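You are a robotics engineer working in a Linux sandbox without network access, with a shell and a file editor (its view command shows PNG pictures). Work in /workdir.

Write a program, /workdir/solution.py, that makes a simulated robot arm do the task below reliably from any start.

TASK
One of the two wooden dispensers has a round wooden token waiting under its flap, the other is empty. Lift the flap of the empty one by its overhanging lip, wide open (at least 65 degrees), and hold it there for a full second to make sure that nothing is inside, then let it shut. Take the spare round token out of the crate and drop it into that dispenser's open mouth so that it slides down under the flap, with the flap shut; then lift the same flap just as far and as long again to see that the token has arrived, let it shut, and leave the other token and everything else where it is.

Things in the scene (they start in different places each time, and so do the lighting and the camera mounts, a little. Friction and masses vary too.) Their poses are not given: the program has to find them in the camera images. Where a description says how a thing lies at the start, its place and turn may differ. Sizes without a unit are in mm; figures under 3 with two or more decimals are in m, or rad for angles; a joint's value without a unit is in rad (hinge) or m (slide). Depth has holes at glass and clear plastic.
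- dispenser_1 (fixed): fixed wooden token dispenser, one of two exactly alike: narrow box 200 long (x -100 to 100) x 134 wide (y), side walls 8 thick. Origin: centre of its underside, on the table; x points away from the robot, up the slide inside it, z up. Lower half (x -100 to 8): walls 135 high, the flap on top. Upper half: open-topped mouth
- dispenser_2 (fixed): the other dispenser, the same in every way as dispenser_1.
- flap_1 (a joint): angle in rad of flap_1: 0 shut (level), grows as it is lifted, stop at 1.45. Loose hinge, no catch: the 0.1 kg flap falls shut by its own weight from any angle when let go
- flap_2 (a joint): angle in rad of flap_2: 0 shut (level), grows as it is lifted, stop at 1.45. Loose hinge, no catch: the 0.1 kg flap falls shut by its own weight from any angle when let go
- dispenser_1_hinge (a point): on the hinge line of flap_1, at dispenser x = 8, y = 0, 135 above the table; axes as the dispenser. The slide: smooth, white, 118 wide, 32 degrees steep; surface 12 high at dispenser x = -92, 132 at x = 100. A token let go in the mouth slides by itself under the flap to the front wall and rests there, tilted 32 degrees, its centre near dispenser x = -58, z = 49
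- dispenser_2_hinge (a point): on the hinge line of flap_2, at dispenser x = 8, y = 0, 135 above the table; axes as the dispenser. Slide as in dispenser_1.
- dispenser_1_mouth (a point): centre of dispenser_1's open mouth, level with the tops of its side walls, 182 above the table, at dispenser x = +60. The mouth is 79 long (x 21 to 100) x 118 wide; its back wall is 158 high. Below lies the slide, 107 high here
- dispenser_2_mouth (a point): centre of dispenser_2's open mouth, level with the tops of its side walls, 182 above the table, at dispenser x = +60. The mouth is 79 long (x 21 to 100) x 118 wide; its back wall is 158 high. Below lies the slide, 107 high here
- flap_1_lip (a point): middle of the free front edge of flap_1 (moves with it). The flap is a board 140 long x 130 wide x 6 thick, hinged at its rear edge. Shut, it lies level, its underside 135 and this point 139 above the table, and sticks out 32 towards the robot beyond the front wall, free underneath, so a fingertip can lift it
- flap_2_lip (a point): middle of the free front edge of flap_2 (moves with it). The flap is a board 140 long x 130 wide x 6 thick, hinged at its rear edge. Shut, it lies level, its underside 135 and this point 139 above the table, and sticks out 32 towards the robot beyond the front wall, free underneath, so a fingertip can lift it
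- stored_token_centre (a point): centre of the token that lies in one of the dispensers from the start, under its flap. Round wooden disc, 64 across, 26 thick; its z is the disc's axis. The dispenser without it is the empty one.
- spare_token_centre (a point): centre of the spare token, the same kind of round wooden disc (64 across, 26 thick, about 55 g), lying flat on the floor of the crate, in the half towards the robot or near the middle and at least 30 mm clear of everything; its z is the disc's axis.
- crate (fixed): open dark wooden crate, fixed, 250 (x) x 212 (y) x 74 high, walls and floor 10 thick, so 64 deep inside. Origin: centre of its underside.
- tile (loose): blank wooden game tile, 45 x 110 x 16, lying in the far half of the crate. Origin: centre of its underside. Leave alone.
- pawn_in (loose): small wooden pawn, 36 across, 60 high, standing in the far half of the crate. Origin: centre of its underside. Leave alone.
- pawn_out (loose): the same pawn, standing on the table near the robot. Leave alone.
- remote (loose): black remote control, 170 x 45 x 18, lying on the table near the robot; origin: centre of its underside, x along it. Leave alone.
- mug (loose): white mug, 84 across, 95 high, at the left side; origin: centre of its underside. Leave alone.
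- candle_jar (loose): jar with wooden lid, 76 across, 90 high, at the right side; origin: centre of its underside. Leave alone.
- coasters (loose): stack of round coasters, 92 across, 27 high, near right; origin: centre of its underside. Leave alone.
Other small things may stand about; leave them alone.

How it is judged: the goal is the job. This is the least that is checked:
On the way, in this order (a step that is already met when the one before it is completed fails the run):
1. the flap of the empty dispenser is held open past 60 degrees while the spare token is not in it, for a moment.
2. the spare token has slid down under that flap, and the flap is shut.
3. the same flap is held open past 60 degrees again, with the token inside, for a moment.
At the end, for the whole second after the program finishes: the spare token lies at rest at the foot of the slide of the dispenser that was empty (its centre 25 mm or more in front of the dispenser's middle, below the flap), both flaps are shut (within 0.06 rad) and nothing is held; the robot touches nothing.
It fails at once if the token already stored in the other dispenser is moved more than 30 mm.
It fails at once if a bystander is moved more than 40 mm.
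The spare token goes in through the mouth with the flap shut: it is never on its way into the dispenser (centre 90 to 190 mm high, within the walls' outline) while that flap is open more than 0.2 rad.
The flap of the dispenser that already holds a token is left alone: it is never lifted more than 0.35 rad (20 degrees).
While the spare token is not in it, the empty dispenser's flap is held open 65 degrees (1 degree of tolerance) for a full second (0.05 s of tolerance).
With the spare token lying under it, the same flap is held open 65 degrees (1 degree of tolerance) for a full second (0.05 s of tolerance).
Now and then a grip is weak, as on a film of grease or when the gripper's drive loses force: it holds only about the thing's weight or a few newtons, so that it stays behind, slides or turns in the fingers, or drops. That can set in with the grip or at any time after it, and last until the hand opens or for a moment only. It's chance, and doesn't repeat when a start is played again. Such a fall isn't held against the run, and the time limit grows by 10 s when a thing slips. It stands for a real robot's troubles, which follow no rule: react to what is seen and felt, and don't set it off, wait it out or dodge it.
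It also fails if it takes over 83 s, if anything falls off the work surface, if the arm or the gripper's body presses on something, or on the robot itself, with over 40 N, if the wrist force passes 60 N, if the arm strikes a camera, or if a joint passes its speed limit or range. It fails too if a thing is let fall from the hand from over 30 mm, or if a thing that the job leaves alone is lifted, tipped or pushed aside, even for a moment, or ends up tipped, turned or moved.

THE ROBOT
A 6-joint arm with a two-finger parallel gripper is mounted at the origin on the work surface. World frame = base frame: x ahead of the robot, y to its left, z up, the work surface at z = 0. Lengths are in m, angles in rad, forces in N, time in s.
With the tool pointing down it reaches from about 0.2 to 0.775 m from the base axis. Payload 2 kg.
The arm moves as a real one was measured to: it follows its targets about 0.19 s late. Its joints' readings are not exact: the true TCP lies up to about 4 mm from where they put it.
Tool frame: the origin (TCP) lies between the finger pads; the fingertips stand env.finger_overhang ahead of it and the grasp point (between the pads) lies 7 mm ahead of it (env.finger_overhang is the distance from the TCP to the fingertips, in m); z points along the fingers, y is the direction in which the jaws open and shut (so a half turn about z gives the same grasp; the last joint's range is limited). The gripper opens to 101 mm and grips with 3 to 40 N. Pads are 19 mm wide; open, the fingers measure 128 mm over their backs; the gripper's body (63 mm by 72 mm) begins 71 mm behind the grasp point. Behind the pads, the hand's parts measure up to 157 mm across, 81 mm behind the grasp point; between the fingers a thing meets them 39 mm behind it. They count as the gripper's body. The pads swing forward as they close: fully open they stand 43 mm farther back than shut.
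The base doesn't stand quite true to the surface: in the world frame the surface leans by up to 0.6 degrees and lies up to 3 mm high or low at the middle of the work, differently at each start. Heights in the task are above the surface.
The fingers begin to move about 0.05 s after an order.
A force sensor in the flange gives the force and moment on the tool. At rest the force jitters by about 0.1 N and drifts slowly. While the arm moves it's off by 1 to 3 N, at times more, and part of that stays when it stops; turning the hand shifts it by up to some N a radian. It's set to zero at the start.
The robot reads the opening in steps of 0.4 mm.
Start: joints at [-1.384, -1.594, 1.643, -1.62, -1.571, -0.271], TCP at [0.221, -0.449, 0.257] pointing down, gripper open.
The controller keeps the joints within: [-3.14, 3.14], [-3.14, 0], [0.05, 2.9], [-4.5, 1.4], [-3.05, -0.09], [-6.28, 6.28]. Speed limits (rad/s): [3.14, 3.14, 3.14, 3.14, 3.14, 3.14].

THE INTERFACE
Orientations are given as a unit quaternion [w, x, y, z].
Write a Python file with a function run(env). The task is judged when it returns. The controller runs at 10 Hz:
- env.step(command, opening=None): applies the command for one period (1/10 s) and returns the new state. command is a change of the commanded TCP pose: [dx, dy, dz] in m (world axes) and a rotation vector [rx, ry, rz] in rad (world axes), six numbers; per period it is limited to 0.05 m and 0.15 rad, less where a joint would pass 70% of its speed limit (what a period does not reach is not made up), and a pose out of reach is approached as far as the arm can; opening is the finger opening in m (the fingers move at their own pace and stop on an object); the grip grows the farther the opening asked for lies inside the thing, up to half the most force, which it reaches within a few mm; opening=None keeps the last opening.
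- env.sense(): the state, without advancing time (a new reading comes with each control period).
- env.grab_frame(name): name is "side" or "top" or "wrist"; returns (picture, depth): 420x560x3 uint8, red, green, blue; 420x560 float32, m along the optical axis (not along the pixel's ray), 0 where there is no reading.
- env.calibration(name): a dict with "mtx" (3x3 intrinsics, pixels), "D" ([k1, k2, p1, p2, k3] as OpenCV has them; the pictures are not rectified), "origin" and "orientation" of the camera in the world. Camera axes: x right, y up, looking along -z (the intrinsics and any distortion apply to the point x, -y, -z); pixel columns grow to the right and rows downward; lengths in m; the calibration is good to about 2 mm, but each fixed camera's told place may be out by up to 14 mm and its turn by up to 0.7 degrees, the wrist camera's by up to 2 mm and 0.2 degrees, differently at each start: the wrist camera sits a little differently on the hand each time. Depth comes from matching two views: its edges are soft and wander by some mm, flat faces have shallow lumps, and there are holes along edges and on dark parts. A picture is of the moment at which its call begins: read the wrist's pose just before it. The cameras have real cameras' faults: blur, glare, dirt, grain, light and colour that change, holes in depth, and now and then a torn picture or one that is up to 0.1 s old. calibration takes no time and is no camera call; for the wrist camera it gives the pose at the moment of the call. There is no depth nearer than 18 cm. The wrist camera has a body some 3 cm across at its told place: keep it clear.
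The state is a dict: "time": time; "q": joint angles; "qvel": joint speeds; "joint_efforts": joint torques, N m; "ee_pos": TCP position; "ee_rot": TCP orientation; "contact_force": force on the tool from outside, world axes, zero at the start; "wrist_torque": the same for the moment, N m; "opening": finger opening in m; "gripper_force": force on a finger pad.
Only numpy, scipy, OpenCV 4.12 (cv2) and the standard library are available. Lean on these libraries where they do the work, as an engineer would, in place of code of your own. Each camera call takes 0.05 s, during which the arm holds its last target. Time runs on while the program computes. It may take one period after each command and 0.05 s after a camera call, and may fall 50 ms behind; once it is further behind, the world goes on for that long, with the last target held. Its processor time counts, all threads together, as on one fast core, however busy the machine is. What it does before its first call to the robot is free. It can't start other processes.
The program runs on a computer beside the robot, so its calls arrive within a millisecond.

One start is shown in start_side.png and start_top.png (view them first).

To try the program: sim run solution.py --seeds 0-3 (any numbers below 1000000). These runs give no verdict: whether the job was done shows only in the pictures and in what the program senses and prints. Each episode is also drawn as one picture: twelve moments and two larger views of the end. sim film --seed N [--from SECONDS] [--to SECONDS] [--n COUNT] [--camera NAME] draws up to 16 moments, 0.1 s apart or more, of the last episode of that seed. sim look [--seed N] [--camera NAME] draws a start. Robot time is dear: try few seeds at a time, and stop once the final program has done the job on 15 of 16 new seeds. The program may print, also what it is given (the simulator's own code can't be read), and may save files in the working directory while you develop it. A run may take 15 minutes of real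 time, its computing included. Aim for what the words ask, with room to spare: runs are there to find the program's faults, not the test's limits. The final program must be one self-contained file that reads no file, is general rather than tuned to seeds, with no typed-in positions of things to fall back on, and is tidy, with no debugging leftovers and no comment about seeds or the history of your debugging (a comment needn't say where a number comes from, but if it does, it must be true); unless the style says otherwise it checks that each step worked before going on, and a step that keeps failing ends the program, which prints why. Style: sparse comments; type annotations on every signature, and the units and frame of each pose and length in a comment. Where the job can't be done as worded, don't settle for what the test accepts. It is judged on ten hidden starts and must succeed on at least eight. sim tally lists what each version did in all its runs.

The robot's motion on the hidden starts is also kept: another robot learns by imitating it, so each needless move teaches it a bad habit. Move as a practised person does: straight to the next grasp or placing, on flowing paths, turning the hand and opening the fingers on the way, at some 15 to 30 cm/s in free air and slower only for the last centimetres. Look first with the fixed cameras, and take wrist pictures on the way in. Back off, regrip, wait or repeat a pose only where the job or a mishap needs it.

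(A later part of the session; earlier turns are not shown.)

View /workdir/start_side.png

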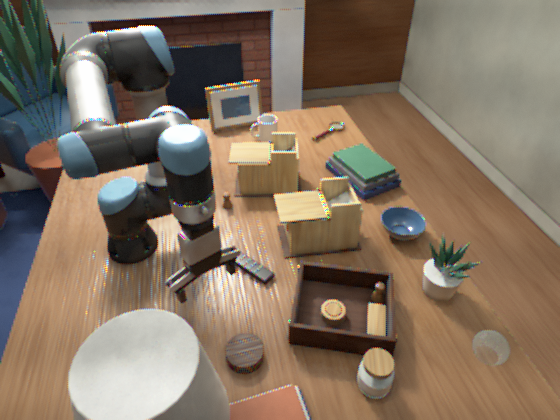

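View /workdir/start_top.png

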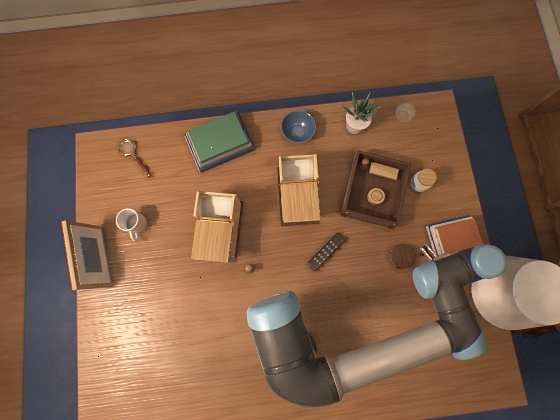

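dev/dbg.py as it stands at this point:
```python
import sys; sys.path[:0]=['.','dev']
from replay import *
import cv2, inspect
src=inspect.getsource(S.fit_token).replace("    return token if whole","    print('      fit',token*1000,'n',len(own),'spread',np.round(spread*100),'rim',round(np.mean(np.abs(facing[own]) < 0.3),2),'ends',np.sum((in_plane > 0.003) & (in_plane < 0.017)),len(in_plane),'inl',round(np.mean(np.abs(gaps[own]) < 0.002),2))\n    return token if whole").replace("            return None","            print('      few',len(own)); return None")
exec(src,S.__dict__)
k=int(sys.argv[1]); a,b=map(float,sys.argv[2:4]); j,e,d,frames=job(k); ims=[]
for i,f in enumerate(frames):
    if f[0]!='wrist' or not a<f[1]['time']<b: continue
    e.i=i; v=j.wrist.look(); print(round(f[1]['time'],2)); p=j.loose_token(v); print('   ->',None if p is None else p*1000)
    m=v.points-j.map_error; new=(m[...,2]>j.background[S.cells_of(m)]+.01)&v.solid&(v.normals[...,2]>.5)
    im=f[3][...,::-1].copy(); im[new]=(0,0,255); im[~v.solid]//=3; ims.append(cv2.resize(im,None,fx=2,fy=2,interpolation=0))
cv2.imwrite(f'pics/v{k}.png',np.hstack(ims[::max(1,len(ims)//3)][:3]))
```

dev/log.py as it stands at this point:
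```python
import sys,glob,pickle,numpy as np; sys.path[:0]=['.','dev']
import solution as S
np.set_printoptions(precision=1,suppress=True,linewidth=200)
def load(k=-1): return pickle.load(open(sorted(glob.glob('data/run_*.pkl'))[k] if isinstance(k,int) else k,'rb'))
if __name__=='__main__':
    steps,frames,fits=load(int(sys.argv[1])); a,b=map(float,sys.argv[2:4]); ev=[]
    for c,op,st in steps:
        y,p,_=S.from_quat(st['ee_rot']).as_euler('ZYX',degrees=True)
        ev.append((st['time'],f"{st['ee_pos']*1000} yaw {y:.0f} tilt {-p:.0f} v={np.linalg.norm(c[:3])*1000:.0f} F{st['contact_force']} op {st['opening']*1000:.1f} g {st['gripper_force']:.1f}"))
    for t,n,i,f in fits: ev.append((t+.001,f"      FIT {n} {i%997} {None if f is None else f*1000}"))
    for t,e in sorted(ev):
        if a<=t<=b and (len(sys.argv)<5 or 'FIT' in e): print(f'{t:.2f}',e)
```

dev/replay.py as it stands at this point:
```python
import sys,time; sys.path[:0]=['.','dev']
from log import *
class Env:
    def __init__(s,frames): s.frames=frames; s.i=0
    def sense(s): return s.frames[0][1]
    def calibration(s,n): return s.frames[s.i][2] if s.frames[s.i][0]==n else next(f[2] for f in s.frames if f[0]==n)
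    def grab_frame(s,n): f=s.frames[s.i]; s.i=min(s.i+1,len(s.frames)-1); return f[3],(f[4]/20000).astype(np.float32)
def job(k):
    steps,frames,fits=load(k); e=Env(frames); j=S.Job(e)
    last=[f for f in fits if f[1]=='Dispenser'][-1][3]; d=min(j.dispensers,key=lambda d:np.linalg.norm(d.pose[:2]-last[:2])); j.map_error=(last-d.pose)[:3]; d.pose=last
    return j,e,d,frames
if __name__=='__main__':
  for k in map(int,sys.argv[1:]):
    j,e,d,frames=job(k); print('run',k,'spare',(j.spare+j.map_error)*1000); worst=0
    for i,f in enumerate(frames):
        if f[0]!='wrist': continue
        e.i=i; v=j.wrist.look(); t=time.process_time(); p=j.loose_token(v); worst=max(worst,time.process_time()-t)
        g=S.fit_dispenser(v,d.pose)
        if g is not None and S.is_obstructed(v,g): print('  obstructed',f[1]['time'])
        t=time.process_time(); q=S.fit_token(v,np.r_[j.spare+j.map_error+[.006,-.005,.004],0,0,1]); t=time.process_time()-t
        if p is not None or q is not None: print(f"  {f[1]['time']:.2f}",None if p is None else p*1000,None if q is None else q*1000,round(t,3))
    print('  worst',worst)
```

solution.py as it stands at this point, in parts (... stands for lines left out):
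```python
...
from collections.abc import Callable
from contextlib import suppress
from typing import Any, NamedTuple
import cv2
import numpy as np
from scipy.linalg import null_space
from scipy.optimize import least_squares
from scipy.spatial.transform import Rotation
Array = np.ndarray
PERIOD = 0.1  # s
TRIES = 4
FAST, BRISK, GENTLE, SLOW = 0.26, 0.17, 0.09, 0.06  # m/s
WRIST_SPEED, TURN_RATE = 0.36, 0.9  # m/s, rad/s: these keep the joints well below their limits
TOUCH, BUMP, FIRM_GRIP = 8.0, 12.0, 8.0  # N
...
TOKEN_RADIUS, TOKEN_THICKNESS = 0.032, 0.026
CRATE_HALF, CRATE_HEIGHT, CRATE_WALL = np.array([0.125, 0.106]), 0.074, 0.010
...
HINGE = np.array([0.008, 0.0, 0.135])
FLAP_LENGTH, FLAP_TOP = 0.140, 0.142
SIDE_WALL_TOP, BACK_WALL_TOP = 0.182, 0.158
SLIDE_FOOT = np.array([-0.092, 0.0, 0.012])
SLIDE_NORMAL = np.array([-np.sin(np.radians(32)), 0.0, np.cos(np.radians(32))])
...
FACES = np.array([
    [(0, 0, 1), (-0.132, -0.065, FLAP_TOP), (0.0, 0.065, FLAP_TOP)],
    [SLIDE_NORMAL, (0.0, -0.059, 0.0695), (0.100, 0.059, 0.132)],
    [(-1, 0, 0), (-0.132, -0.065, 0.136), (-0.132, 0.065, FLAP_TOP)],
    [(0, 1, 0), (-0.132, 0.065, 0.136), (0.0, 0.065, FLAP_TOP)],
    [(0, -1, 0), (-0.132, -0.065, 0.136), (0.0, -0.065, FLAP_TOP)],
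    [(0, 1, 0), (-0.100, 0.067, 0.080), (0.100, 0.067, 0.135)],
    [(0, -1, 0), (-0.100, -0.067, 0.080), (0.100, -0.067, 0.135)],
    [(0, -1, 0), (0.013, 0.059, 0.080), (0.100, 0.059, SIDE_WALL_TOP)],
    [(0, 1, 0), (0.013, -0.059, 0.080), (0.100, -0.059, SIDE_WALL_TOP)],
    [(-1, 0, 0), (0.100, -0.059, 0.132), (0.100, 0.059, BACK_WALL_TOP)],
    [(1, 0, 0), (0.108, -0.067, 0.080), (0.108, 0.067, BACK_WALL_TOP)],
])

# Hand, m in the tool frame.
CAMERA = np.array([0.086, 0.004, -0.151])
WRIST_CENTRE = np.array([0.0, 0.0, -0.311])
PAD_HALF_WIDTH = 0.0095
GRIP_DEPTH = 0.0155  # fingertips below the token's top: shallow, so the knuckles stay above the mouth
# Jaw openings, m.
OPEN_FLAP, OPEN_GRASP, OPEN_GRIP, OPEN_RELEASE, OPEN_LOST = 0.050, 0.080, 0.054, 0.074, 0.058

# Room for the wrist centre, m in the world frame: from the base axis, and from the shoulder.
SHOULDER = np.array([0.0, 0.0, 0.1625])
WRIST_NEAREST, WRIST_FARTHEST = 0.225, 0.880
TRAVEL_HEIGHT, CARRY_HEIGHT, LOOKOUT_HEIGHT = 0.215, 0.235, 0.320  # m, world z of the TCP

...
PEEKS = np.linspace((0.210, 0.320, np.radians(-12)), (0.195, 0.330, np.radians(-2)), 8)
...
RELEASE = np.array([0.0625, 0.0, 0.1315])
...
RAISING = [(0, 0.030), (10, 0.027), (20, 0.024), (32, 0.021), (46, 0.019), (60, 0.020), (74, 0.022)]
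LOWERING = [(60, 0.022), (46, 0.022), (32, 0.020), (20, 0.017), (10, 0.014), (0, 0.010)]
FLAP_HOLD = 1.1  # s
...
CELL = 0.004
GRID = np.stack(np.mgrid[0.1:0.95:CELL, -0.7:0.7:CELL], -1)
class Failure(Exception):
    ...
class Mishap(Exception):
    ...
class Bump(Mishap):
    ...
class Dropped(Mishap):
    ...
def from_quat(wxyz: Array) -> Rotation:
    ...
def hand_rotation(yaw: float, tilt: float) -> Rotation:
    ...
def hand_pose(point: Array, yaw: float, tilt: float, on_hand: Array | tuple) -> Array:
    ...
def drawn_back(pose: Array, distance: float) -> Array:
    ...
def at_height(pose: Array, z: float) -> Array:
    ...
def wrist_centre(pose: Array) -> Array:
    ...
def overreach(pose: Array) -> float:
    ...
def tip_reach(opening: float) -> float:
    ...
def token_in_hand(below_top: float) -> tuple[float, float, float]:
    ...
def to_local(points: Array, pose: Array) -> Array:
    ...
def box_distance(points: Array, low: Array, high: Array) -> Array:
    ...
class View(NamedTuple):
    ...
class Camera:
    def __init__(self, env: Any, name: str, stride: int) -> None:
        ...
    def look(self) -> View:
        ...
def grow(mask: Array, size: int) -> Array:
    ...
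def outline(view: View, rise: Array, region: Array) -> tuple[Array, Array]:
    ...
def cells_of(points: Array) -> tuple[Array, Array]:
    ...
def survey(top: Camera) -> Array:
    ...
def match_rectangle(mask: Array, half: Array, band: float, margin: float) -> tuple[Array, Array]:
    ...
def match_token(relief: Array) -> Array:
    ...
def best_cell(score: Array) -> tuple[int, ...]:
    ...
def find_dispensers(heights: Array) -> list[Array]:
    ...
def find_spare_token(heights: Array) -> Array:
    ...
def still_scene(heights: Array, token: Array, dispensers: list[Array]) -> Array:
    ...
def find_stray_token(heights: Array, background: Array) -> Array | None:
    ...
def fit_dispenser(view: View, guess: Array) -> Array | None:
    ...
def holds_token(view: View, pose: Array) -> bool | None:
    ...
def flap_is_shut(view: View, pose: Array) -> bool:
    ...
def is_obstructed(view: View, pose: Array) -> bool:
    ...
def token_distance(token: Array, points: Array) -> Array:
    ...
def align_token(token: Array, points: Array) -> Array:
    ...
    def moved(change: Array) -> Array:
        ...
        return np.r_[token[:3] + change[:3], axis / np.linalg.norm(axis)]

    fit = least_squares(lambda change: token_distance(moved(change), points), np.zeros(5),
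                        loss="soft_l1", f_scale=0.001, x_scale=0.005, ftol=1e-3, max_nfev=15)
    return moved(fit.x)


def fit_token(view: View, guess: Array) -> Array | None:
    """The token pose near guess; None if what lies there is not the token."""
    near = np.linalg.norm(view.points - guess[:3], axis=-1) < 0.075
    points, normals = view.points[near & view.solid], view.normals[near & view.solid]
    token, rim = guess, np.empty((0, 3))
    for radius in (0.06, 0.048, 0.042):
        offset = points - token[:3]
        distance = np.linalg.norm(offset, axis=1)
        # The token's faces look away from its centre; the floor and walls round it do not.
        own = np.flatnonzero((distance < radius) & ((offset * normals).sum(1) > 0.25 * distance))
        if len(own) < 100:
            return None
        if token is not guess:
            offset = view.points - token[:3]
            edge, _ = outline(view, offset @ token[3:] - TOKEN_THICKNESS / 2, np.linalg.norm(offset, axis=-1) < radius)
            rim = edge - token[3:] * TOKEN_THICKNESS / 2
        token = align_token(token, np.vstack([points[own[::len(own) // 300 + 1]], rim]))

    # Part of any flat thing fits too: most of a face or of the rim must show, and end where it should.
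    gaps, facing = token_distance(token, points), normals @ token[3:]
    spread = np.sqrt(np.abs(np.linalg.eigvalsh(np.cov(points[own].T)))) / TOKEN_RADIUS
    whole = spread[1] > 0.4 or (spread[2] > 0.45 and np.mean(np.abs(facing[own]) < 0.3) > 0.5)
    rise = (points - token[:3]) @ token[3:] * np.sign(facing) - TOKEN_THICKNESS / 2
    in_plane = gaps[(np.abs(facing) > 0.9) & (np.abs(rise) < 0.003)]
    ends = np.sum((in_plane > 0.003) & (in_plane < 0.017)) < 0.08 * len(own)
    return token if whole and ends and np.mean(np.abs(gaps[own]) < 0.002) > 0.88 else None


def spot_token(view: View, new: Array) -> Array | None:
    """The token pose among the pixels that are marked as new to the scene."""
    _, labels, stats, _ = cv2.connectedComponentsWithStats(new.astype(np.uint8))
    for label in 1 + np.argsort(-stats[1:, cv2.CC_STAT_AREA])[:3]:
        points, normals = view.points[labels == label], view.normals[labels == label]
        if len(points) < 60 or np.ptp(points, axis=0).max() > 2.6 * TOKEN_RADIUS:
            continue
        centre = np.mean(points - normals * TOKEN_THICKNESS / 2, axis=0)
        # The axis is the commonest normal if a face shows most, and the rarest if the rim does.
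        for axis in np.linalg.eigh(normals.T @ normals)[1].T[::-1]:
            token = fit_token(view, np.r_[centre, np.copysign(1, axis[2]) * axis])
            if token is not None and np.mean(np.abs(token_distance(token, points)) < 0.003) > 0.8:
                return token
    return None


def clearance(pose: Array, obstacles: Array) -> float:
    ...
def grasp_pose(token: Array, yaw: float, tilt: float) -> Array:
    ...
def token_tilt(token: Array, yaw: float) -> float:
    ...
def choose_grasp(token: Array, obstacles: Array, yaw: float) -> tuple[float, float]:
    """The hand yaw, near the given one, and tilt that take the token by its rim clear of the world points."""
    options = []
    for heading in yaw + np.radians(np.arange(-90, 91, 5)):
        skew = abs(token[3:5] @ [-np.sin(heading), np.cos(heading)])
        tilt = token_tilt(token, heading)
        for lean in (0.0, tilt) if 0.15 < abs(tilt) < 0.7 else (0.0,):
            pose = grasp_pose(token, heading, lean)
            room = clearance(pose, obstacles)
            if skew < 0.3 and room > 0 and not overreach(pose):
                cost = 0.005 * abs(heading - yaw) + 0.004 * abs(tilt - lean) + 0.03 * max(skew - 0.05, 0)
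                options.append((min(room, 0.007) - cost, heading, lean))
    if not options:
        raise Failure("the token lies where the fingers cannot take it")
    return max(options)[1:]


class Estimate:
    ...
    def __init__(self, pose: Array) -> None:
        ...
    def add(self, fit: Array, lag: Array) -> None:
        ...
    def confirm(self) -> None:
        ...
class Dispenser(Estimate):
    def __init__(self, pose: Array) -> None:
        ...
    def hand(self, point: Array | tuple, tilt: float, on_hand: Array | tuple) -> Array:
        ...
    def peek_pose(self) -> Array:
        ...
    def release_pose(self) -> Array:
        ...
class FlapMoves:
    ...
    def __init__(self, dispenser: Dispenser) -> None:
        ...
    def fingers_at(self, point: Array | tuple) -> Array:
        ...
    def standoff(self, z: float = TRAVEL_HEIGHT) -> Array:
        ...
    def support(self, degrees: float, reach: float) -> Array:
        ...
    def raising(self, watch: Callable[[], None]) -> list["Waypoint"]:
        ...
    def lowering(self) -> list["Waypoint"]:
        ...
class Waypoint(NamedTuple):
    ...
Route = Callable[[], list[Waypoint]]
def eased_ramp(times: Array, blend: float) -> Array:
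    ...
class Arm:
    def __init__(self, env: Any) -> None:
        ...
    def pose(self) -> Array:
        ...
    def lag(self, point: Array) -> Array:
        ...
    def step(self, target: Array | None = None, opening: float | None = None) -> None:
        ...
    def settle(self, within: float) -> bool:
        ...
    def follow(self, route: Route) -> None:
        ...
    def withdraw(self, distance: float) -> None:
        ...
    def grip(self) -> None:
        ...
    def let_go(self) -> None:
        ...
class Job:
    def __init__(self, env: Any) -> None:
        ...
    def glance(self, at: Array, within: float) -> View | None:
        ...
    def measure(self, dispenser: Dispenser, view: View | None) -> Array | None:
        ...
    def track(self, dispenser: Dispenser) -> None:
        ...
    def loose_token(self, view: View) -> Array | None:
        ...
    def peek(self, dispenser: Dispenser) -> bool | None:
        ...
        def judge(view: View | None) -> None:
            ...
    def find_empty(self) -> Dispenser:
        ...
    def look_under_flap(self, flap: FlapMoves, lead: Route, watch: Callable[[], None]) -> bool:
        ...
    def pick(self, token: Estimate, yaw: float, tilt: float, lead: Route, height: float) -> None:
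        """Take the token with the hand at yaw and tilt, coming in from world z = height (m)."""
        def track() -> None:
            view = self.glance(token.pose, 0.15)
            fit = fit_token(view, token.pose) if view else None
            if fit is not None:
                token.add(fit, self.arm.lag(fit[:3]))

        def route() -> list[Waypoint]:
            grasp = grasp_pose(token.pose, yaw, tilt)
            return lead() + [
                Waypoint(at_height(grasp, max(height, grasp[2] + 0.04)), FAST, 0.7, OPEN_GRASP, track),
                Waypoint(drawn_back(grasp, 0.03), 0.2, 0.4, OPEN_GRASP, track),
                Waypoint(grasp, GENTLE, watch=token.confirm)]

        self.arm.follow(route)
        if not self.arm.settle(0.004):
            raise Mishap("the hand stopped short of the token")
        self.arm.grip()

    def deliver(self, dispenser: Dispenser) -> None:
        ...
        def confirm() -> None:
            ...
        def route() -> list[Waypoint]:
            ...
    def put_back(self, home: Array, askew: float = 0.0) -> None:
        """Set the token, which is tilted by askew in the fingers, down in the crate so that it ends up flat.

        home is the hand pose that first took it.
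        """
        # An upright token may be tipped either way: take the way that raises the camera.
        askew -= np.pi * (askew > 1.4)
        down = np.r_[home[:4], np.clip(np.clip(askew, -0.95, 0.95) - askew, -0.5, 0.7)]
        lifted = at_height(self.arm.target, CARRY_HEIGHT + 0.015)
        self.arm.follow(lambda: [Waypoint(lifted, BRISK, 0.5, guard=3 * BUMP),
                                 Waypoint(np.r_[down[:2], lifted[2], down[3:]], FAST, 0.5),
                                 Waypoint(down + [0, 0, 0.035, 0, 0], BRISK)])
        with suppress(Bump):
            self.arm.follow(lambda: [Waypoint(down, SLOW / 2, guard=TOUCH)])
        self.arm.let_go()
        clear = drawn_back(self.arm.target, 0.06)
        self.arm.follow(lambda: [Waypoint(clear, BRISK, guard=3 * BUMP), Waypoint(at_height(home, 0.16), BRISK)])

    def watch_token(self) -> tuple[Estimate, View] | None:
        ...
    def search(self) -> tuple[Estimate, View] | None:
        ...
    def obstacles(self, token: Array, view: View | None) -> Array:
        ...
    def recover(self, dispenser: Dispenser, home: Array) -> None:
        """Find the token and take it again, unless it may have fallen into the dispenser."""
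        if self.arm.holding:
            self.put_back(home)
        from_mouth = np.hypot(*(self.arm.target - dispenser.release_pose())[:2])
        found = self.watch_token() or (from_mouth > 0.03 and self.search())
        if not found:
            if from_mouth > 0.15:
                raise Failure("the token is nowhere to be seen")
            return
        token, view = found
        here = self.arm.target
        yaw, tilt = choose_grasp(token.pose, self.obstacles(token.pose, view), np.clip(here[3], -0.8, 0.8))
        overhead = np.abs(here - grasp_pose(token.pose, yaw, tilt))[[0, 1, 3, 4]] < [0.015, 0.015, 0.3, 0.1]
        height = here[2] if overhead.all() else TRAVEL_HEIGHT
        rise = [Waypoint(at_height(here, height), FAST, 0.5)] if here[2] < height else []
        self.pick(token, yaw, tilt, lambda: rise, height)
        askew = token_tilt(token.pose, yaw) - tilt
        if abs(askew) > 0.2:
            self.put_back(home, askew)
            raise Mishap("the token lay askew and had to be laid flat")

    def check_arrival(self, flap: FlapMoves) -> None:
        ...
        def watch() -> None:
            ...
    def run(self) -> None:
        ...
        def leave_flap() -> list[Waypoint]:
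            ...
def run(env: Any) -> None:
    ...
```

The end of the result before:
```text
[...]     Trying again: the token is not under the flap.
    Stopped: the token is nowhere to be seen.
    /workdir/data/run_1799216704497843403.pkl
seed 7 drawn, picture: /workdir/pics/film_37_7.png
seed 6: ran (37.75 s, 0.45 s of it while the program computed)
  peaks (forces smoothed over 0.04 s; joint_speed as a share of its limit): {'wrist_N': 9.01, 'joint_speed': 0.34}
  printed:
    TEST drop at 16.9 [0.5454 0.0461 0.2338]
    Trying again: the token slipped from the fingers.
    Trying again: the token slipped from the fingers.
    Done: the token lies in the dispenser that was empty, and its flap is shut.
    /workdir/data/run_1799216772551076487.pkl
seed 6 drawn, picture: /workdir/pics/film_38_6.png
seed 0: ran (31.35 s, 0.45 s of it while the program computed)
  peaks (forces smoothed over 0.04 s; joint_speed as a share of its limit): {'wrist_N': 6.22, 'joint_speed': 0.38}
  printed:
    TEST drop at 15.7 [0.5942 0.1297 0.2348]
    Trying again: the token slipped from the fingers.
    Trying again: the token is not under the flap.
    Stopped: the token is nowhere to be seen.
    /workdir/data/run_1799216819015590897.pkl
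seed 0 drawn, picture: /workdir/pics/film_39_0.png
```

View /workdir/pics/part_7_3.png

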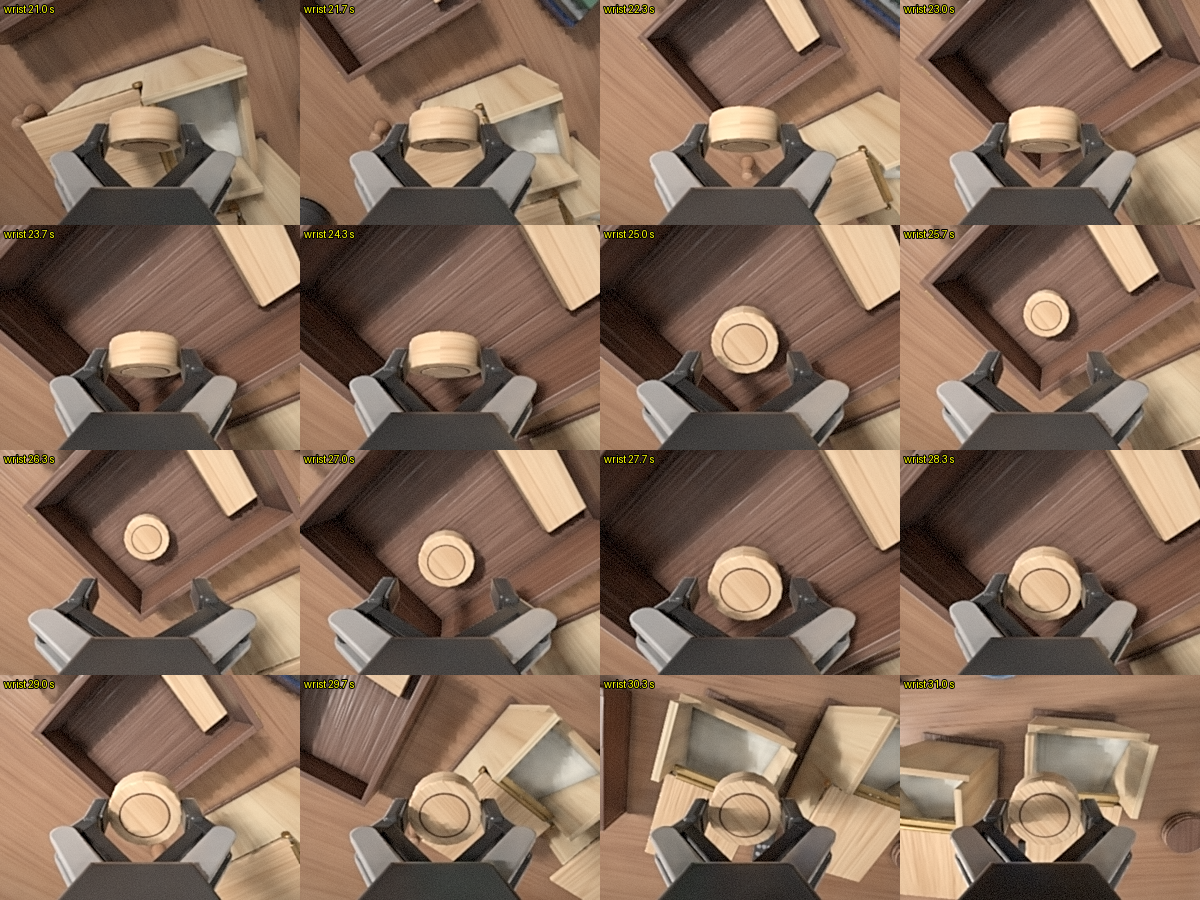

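```bash
cd /workdir; sim film --seed 7 --from 16.2 --to 21 --n 12 --camera wrist; sim film --seed 0 --from 15.7 --to 20.5 --n 12 --camera wrist; python3 -c "
import cv2,numpy as np
r=[np.hstack([cv2.imread(a)[:675],cv2.resize(cv2.imread(b)[675:,600:],(900,675))]) for a,b in (('pics/part_8_7.png','pics/film_37_7.png'),('pics/part_9_0.png','pics/film_39_0.png'))]
cv2.imwrite('pics/v.png',np.vstack(r))"; ls data/run_*
```

View /workdir/pics/v.png

```text
picture: /workdir/pics/part_8_7.png
picture: /workdir/pics/part_9_0.png
data/run_1799216520933678485.pkl
data/run_1799216553006833493.pkl
data/run_1799216606646320546.pkl
data/run_1799216662260922571.pkl
data/run_1799216704497843403.pkl
data/run_1799216772551076487.pkl
data/run_1799216819015590897.pkl
```

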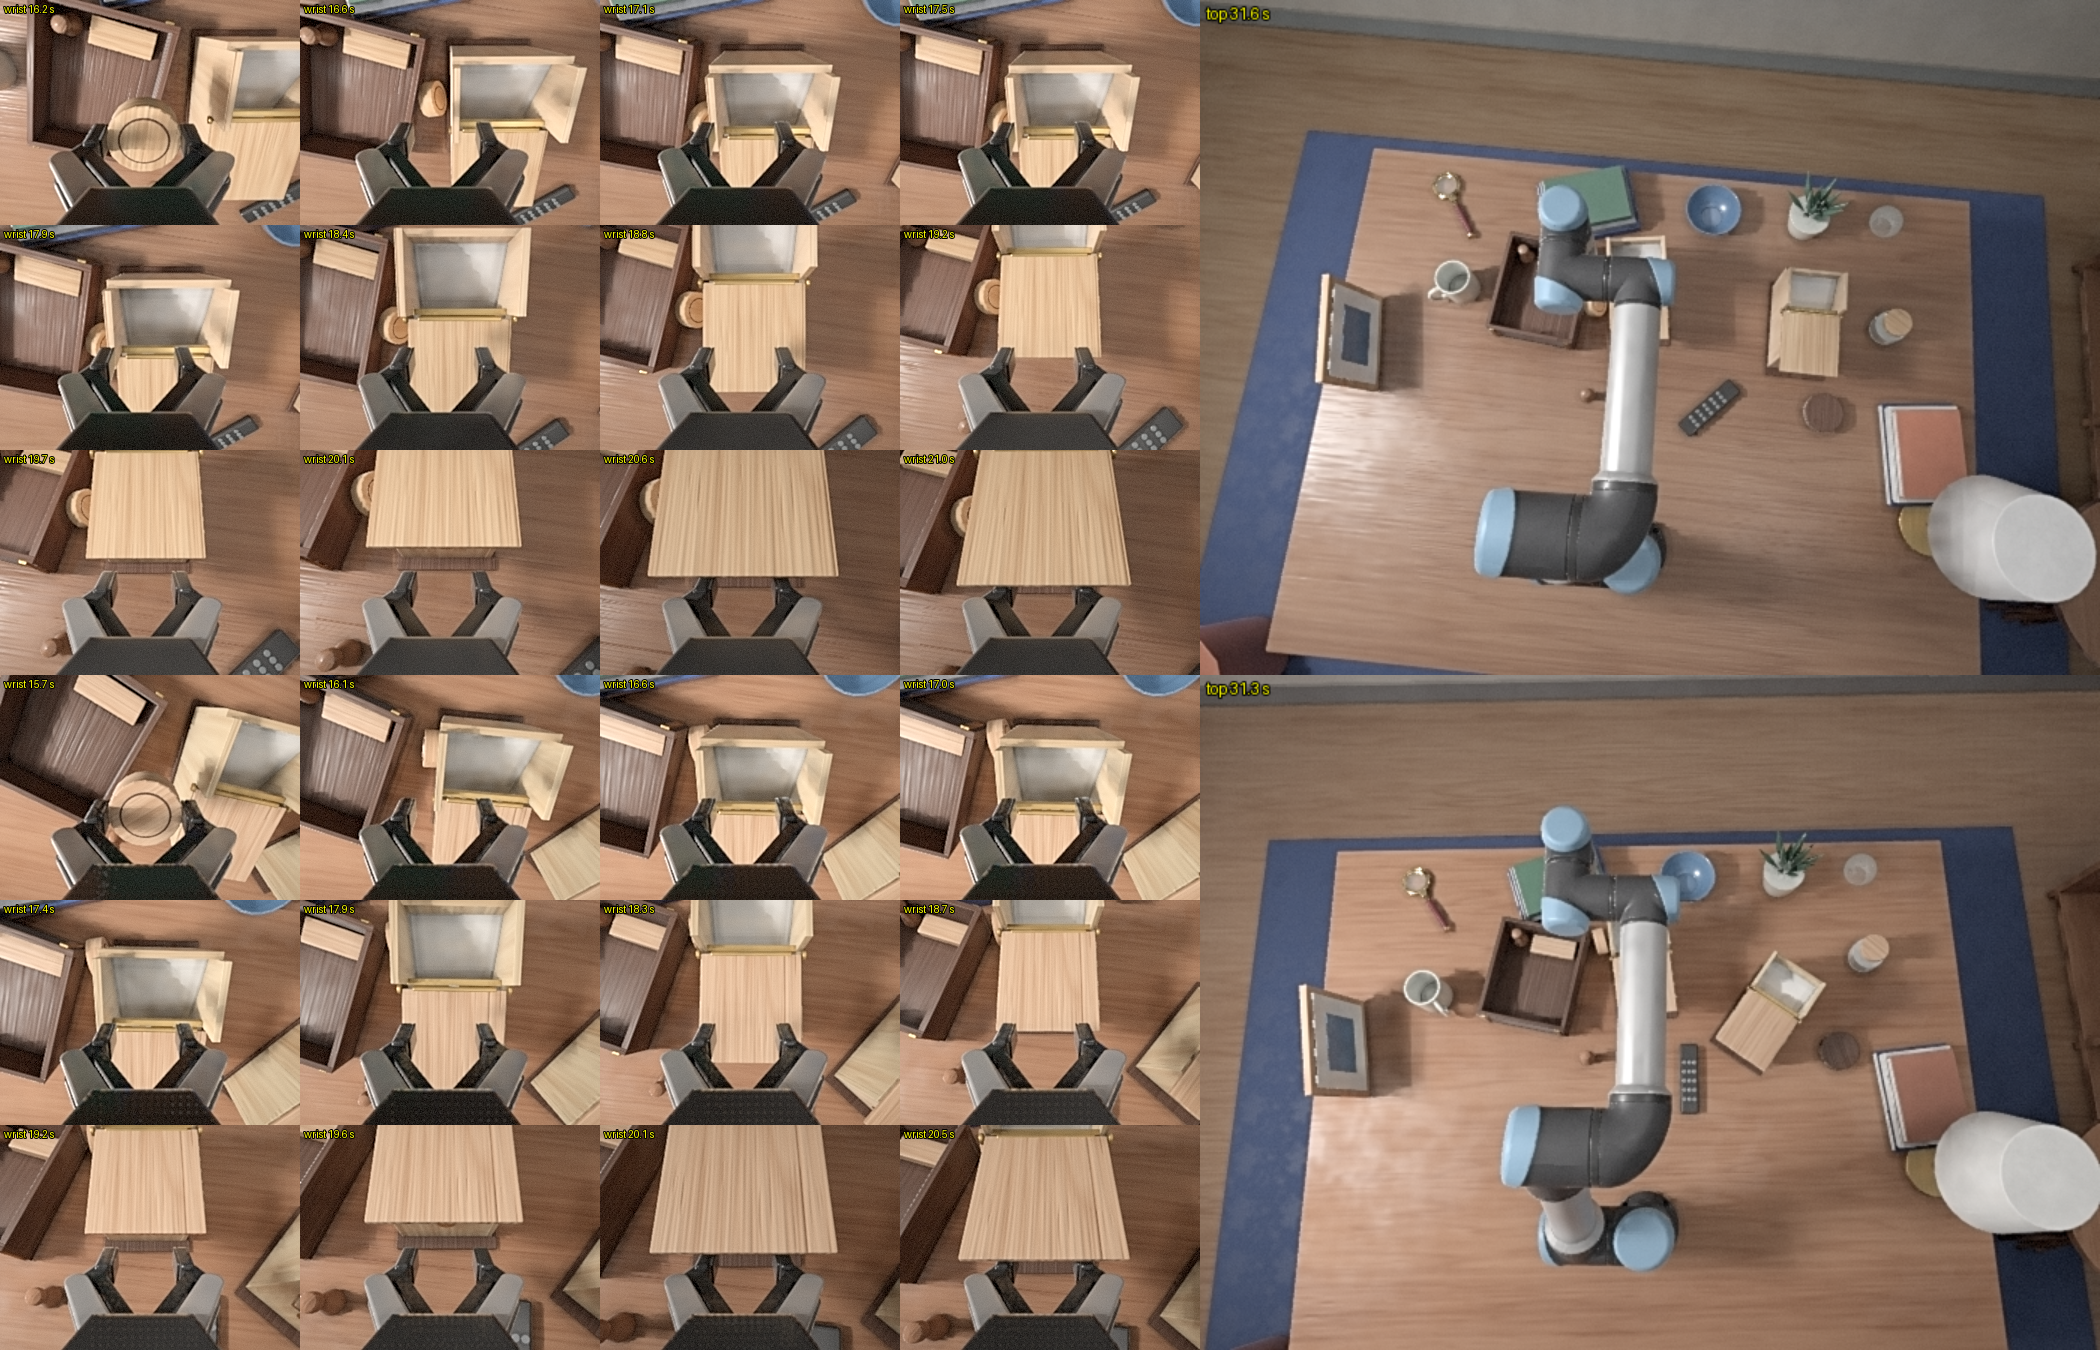

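```bash
cd /workdir; python3 dev/dbg.py 4 28.5 32;  python3 dev/dbg.py 6 28.3 32; python3 -c "
import cv2,numpy as np; cv2.imwrite('pics/v.png',np.vstack([cv2.imread('pics/v4.png'),cv2.imread('pics/v6.png')]))"; python3 dev/log.py 5 19.3 23.5 | grep -v EST | cut -c1-100
```

View /workdir/pics/v.png

```text
29.71
   -> None
29.86
      fit [ 578.6  162.2   54.1  -29.8 -819.6  572.1] n 742 spread [17. 47. 55.] rim 0.38 ends 51 330 inl 0.48
      fit [ 582.2  165.2   50.7  141.  -559.3  816.9] n 729 spread [17. 47. 53.] rim 0.16 ends 0 91 inl 0.31
      fit [ 586.2  156.5   40.9 -580.8  432.8 -689.4] n 690 spread [19. 46. 48.] rim 0.15 ends 0 0 inl 0.3
   -> None
30.01
      fit [ 572.4  160.8   51.6  -55.  -820.9  568.4] n 720 spread [17. 46. 55.] rim 0.39 ends 30 321 inl 0.5
      fit [ 581.3  165.1   50.5  128.2 -562.3  816.9] n 716 spread [17. 46. 55.] rim 0.14 ends 0 84 inl 0.31
      fit [ 588.4  161.6   43.  -626.1  268.4 -732.1] n 678 spread [17. 44. 52.] rim 0.12 ends 0 0 inl 0.28
   -> None
30.16
   -> None
29.64
      fit [ 684.2  120.6   59.2  285.7 -271.2  919.2] n 511 spread [17. 45. 67.] rim 0.05 ends 13 142 inl 0.47
      fit [ 682.9  123.5   60.  -293.3  279.6 -914.2] n 519 spread [17. 45. 69.] rim 0.05 ends 10 126 inl 0.48
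      fit [ 684.   120.5   59.1  252.5 -270.7  929. ] n 514 spread [17. 45. 68.] rim 0.07 ends 14 154 inl 0.47
   -> None
29.79
      fit [ 683.3  120.    59.4  338.8 -265.9  902.5] n 508 spread [19. 45. 67.] rim 0.06 ends 15 135 inl 0.44
      fit [ 681.1  121.6   60.  -128.   283.  -950.6] n 476 spread [14. 45. 63.] rim 0.08 ends 7 150 inl 0.57
      fit [ 679.4  122.9   60.5  -92.7  271.2 -958. ] n 517 spread [20. 46. 71.] rim 0.15 ends 7 170 inl 0.51
   -> None
29.94
      fit [ 681.4  119.2   59.2  192.3 -258.1  946.8] n 493 spread [16. 47. 64.] rim 0.08 ends 19 175 inl 0.47
      fit [ 679.1  121.8   60.   -31.5  266.5 -963.3] n 492 spread [16. 47. 64.] rim 0.11 ends 13 180 inl 0.53
      fit [ 681.2  120.3   59.7  154.5 -262.1  952.6] n 510 spread [18. 48. 67.] rim 0.12 ends 17 180 inl 0.49
   -> None
19.35 [569.6 135.2 223.4] yaw -42 tilt -0 v=8 F[-2.1  0.5  0.1] op 79.9 g 0.0
19.35       FIT Estimate 471 [ 551.3   97.3   17.8    8.9   -2.4 1000. ]
19.50 [565.5 126.6 221.5] yaw -48 tilt 0 v=8 F[-1.7  1.5 -0. ] op 79.9 g 0.0
19.60 [562.8 121.1 220. ] yaw -52 tilt 0 v=8 F[-0.9  0.1  1.6] op 79.9 g 0.0
19.60       FIT Estimate 471 [ 551.4   96.8   17.9    4.6   -4.7 1000. ]
19.75 [559.  113.  216.5] yaw -58 tilt 0 v=9 F[-0.4  0.7  0.9] op 79.9 g 0.0
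19.85 [556.9 108.5 212.3] yaw -61 tilt 0 v=11 F[-0.   0.8 -0.1] op 79.9 g 0.0
19.85       FIT Estimate 471 [ 548.9   93.9   14.8    7.1   -4.3 1000. ]
20.00 [554.3 103.  202.1] yaw -65 tilt 0 v=14 F[0.1 0.7 2.1] op 79.9 g 0.0
20.10 [553.3 100.6 192.6] yaw -67 tilt 0 v=18 F[ 0.2 -0.5  1.1] op 79.9 g 0.0
20.10       FIT Estimate 471 [ 551.3   96.6   17.9    4.9   -4.4 1000. ]
20.25 [552.2  98.4 173.8] yaw -68 tilt 0 v=20 F[ 0.1 -0.1  1. ] op 79.9 g 0.0
20.35 [552.1  97.7 159.5] yaw -69 tilt 0 v=20 F[-0.4  0.4  0.2] op 79.9 g 0.0
20.35       FIT Estimate 471 [ 550.6   96.8   17.8    2.6   -3.5 1000. ]
20.50 [551.8  97.3 136. ] yaw -69 tilt -0 v=20 F[-0.4 -0.1  1.2] op 79.9 g 0.0
20.60 [551.9  97.2 120.4] yaw -69 tilt 0 v=20 F[-0.4 -0.5  1.1] op 79.9 g 0.0
20.60       FIT Estimate 471 [ 550.6   96.7   17.7   -0.2   -8.9 1000. ]
20.75 [551.6  97.1  96.2] yaw -69 tilt -0 v=19 F[-0.3 -0.4  1.1] op 79.9 g 0.0
20.85 [551.7  97.1  81.4] yaw -69 tilt 0 v=15 F[-0.5 -0.6  1.1] op 79.9 g 0.0
20.95 [551.5  97.   66.2] yaw -69 tilt -0 v=11 F[0.5 0.5 0.4] op 79.9 g 0.0
21.05 [551.3  97.   52.8] yaw -69 tilt -0 v=9 F[-0.1 -1.3 -0.3] op 79.9 g 0.0
21.15 [551.2  97.   41.9] yaw -69 tilt -0 v=6 F[-0.3  0.1 -0.5] op 79.9 g 0.0
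21.25 [551.1  97.   33.5] yaw -69 tilt -0 v=2 F[ 0.5  0.5 -0. ] op 79.9 g 0.0
21.35 [551.1  97.   28.3] yaw -69 tilt -0 v=0 F[0.2 0.1 0.2] op 79.9 g 0.0
21.45 [551.   97.   25.8] yaw -69 tilt -0 v=0 F[-0.1 -0.1  0.2] op 74.9 g 0.0
21.55 [551.1  97.   25. ] yaw -69 tilt -0 v=0 F[-4.5  0.  15.1] op 63.2 g 16.3
21.65 [551.3  97.   25.2] yaw -69 tilt 0 v=1 F[-2.  0.  8.] op 63.2 g 18.9
21.75 [551.1  97.   25.7] yaw -69 tilt -0 v=8 F[-0.3 -0.5  0. ] op 63.2 g 22.4
21.85 [550.9  97.   30.3] yaw -69 tilt -0 v=18 F[ 0.7  0.4 -0.7] op 64.0 g 1.7
21.95 [551.   96.9  41.6] yaw -69 tilt -0 v=25 F[ 0.5  1.3 -0.5] op 62.0 g 0.0
22.05 [551.3  96.9  59.9] yaw -69 tilt -0 v=26 F[-0.1 -0.3 -0.8] op 53.8 g 0.0
22.15 [551.9  96.9  81.4] yaw -69 tilt 0 v=0 F[ 0.  -1.4  1.5] op 53.8 g 0.0
22.25 [551.8  96.9  94.4] yaw -69 tilt 0 v=0 F[ 0.3 -0.1  0.7] op 53.8 g 0.0
22.35 [551.4  96.9  99.6] yaw -69 tilt 0 v=0 F[-0.6 -0.1  0.3] op 53.8 g 0.0
22.45 [551.2  97.  101.4] yaw -69 tilt 0 v=0 F[-0.2 -0.3 -0.3] op 53.8 g 0.0
22.60 [551.1  97.  102.2] yaw -69 tilt 0 v=0 F[-0.4 -0.1 -0.6] op 53.8 g 0.0
22.60       FIT Estimate 471 [550.9  97.2  18.8   4.9  -9.  999.9]
22.60       FIT Estimate 471 [551.   97.1  17.8   4.9  -9.  999.9]
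22.75 [551.1  97.  102.3] yaw -69 tilt -0 v=1 F[-0.1 -0.1 -0.4] op 58.9 g 0.0
22.75       FIT Estimate 471 [ 551.1   96.9   17.8    1.4   -8.4 1000. ]
22.90 [551.1  97.  101.4] yaw -69 tilt 0 v=4 F[-0.3  0.2  0.4] op 78.0 g 0.0
23.00 [551.2  97.   99.1] yaw -69 tilt 0 v=8 F[0.2 0.3 1.1] op 79.9 g 0.0
23.00       FIT Estimate 471 [ 551.2   96.9   16.7    4.3   -7.8 1000. ]
23.15 [551.2  97.   91.9] yaw -68 tilt 0 v=12 F[-0.4 -0.3  0.4] op 79.9 g 0.0
23.25 [551.3  97.   84.1] yaw -67 tilt 0 v=14 F[-0.2 -0.3  0.7] op 79.9 g 0.0
23.25       FIT Estimate 471 [ 551.1   96.9   17.6    3.4   -7.3 1000. ]
23.40 [551.2  97.   69.1] yaw -66 tilt -0 v=13 F[-0.4  0.1  0.7] op 79.9 g 0.0
23.50 [551.3  97.   59.1] yaw -66 tilt 0 v=10 F[-1.1  0.3  0.1] op 79.9 g 0.0
```

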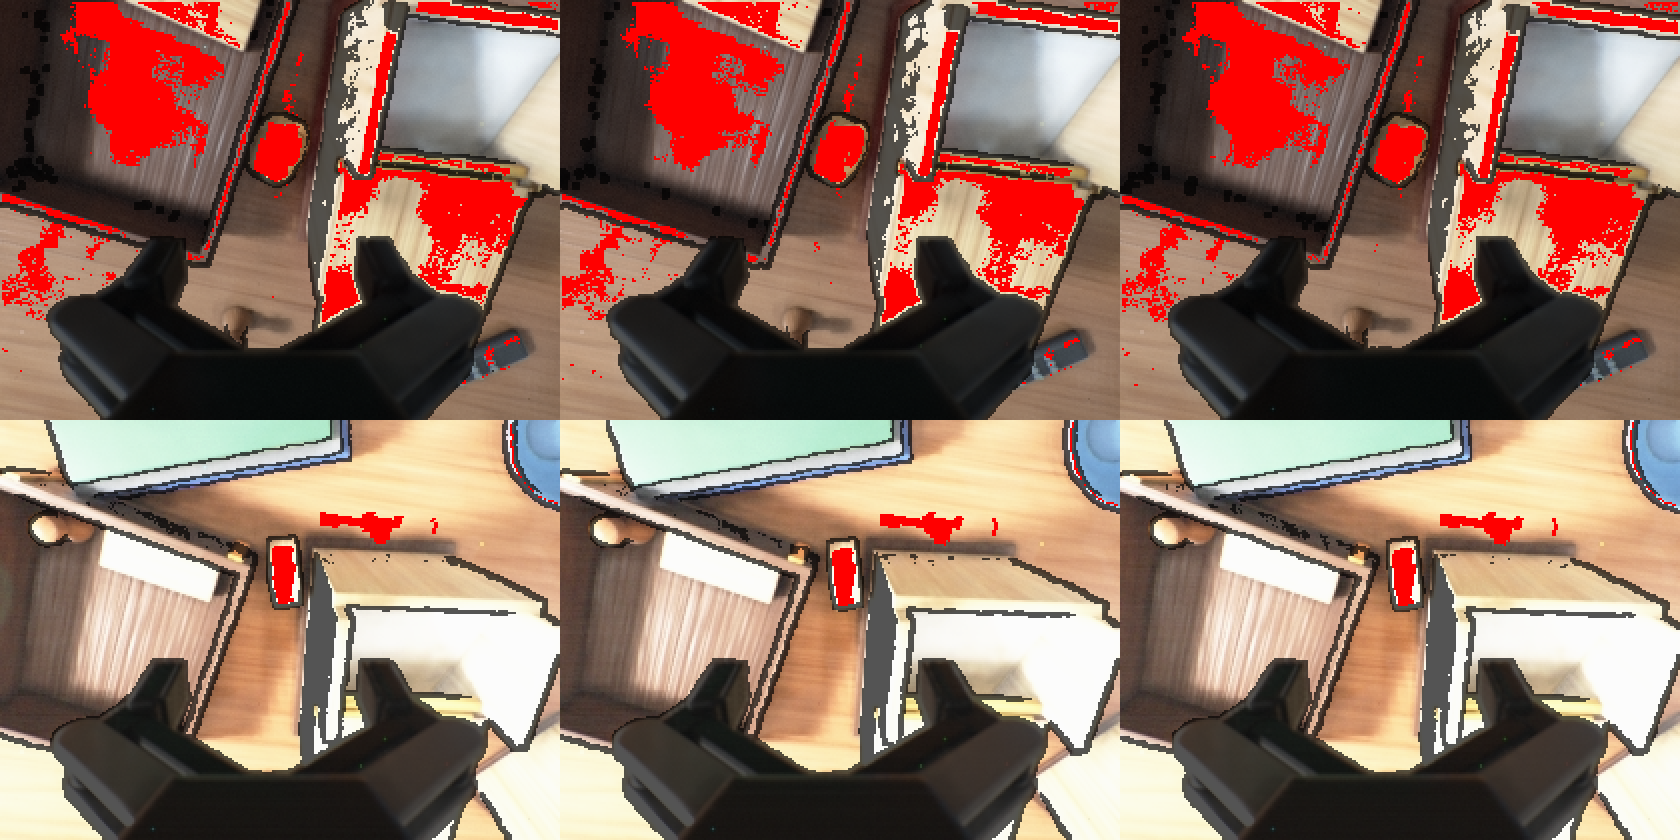

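```bash
cd /workdir; python3 - <<'E'
s=open('solution.py').read()
def rep(a,b):
    global s
    assert s.count(a)==1,(s.count(a),a)
    s=s.replace(a,b)
a=s.index("def fit_token("); b=s.index("    # Part of any flat thing")
s=s[:a]+'''def fit_token(view: View, guess: Array, slack: float) -> Array | None:
    """The token pose within about slack (m) of guess; None if what lies there is not the token."""
    near = view.solid & (np.linalg.norm(view.points - guess[:3], axis=-1) < 0.075)
    points, normals = view.points[near], view.normals[near]
    token, rim = guess, np.empty((0, 3))
    for gate in np.geomspace(slack, 0.005, 3):
        # The token's faces look away from its centre; the floor and walls round it do not.
        offset = points - token[:3]
        outward = (offset * normals).sum(1) > 0.25 * np.linalg.norm(offset, axis=1)
        own = np.flatnonzero(outward & (token_distance(token, points) < gate))
        if len(own) < 100:
            return None
        token = align_token(token, np.vstack([points[own[::len(own) // 300 + 1]], rim]))
        offset = view.points - token[:3]
        edge, _ = outline(view, offset @ token[3:] - TOKEN_THICKNESS / 2, np.linalg.norm(offset, axis=-1) < 0.044)
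        rim = edge - token[3:] * TOKEN_THICKNESS / 2

'''+s[b:]
rep("""            token = fit_token(view, np.r_[centre, np.copysign(1, axis[2]) * axis])
""","""            guess = align_token(np.r_[centre, np.copysign(1, axis[2]) * axis], points[::len(points) // 300 + 1])
            token = fit_token(view, guess, 0.005)
""")
rep("""        def track() -> None:
            view = self.glance(token.pose, 0.15)
            fit = fit_token(view, token.pose) if view else None
""","""        slack = 0.006 if token.fits else 0.028

        def track() -> None:
            view = self.glance(token.pose, 0.15)
            fit = fit_token(view, token.pose, slack) if view else None
""")
a=s.index("        for lean in (0.0, tilt)"); b=s.index("    if not options:")
s=s[:a]+'''        for lean in (0.0, -0.3, 0.3) + ((tilt,) if 0.15 < abs(tilt) < 0.7 else ()):
            pose = grasp_pose(token, heading, lean)
            room = clearance(pose, obstacles)
            if skew < 0.3 and room > 0.001 and not overreach(pose):
                cost = (0.005 * abs(heading - yaw) + 0.003 * abs(lean) + 0.03 * max(skew - 0.05, 0)
                        + 0.015 * (abs(tilt - lean) > MOST_ASKEW))
                options.append((min(room, 0.007) - cost, heading, lean))
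'''+s[b:]
rep("if abs(askew) > 0.2:","if abs(askew) > MOST_ASKEW:")
rep("# Jaw openings, m.\n","MOST_ASKEW = 0.2  # rad: a token tilted farther in the fingers may not fit the mouth\n# Jaw openings, m.\n")
rep("""        down = np.r_[home[:4], np.clip(np.clip(askew, -0.95, 0.95) - askew, -0.5, 0.7)]
""","""        tilt = np.clip(np.clip(askew, -0.95, 0.95) - askew, -0.5, 0.7)
        slope = askew + tilt
        extra = TOKEN_RADIUS * abs(np.sin(slope)) + TOKEN_THICKNESS / 2 * (abs(np.cos(slope)) - 1) + 0.003
        down = np.r_[home[:2], home[2] + extra, home[3], tilt]
""")
rep("Waypoint(down + [0, 0, 0.035, 0, 0], BRISK)","Waypoint(down + [0, 0, 0.025, 0, 0], BRISK)")
open('solution.py','w').write(s)
s=open('dev/replay.py').read()
s=s.replace("if f[1]=='Dispenser'","if f[1]=='   EST' and len(f[3])==4").replace("[.006,-.005,.004],0,0,1])","[.006,-.005,.004],0,0,1],.028)")
open('dev/replay.py','w').write(s)
E
cat > dev/t4.py <<'E'
import sys,glob,time; sys.path[:0]=['.','dev']
from replay import *
# every recorded wrist frame: distinct finds, the grasp chosen for them, and tracking success
for f in sorted(glob.glob('old/run_*')+glob.glob('data/run_*'))[3:]:
    j,e,d,frames=job(f); seen=[]; out=[]; ok=n=0; tok=np.r_[j.spare+j.map_error,0,0,1]; tm=0
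    t0=min([fr[1]['time'] for fr in frames if fr[1]['gripper_force']>10]+[99])
    for i,fr in enumerate(frames):
        if fr[0]!='wrist': continue
        e.i=i; v=j.wrist.look()
        if 11<fr[1]['time']<t0 and np.hypot(*(fr[1]['ee_pos']-tok[:3])[:2])<.1 and fr[1]['opening']>.075 and fr[1]['ee_pos'][2]>.07 and n<5:
            t=time.process_time(); n+=1; ok+=S.fit_token(v,tok,.028) is not None; tm=max(tm,time.process_time()-t)
        p=j.loose_token(v)
        if p is None or np.linalg.norm((p-tok)[:3])<.03 or any(np.linalg.norm((p-q)[:3])<.025 for q in seen): continue
        seen.append(p)
        try: g=np.degrees(S.choose_grasp(p,j.obstacles(p,v),0.))
        except S.Failure: g='none'
        out.append(f"\n     {fr[1]['time']:.1f} {p*1000} grasp {g}")
    print(f[-12:-4],f'track {ok}/{n} {tm:.3f}',*out)
E
OMP_NUM_THREADS=1 OPENBLAS_NUM_THREADS=1 python3 dev/t4.py
```

```text
60922571 track 5/5 0.020 
     17.3 [ 608.2 -229.2   43.3  142.3  468.   872.2] grasp [85.  0.] 
     17.9 [ 599.9 -358.    21.2   -2.    -5.6 1000. ] grasp [-65.   0.]
97843403 track 5/5 0.021 
     29.7 [ 572.6  150.4   36.8  -45.3 -835.   548.3] grasp [ 85.  -17.2]
51076487 track 5/5 0.021 
     17.1 [562.1  96.7 139.7  11.6  -2.5 999.9] grasp [0. 0.] 
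     17.8 [552.   97.9  17.9  11.7  -0.4 999.9] grasp [-70.   0.]
15590897 track 5/5 0.023 
     16.0 [ 637.2   99.    64.7  321.2  932.2 -166.8] grasp [ 70.  -17.2] 
     29.6 [ 682.1   96.5   36.2  251.  -967.9   14.4] grasp [ 90.  -17.2]
38620575 track 5/5 0.024
84314775 track 5/5 0.023
50049538 track 5/5 0.021
99403674 track 5/5 0.021
16564884 track 5/5 0.022
57128624 track 5/5 0.022
88440521 track 5/5 0.020
19329126 track 5/5 0.022
43803791 track 5/5 0.021 
     2.9 [ 571.8 -528.4   78.     5.6    4.2 1000. ] grasp [0. 0.] 
     17.6 [ 503.   223.2   23.     3.7    9.1 1000. ] grasp [-50.   0.]
62755610 track 5/5 0.023 
     17.9 [ 584.   252.5   25.2    4.5    0.1 1000. ] grasp [0. 0.]
58680565 track 5/5 0.021 
     16.7 [ 513.3 -114.9   27.1    7.3 -143.5  989.6] grasp [0. 0.]
15174331 track 5/5 0.022 
     18.2 [588.8 108.3  14.6   9.6  -5.6 999.9] grasp [75.  0.]
94683638 track 5/5 0.021 
     20.3 [ 579.    34.8  174.9 -438.4 -578.2  688.1] grasp [50.  0.]
80874715 track 5/5 0.022 
     17.3 [ 610.  -194.3  139.7    7.3   -6.9  999.9] grasp [0. 0.] 
     17.9 [ 582.4 -248.7   39.7  383.7 -923.5    0.6] grasp [-70.  -17.2] 
     18.5 [ 545.  -264.1   39.7  396.3 -917.8  -24.8] grasp [-65.   0.] 
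     20.0 [ 513.3 -276.4   40.2 -398.5  917.2    0.6] grasp [-65.  -17.2]
77297028 track 5/5 0.022 
     16.9 [ 651.9   67.1  134.  -573.6  197.3  795.1] grasp none
```

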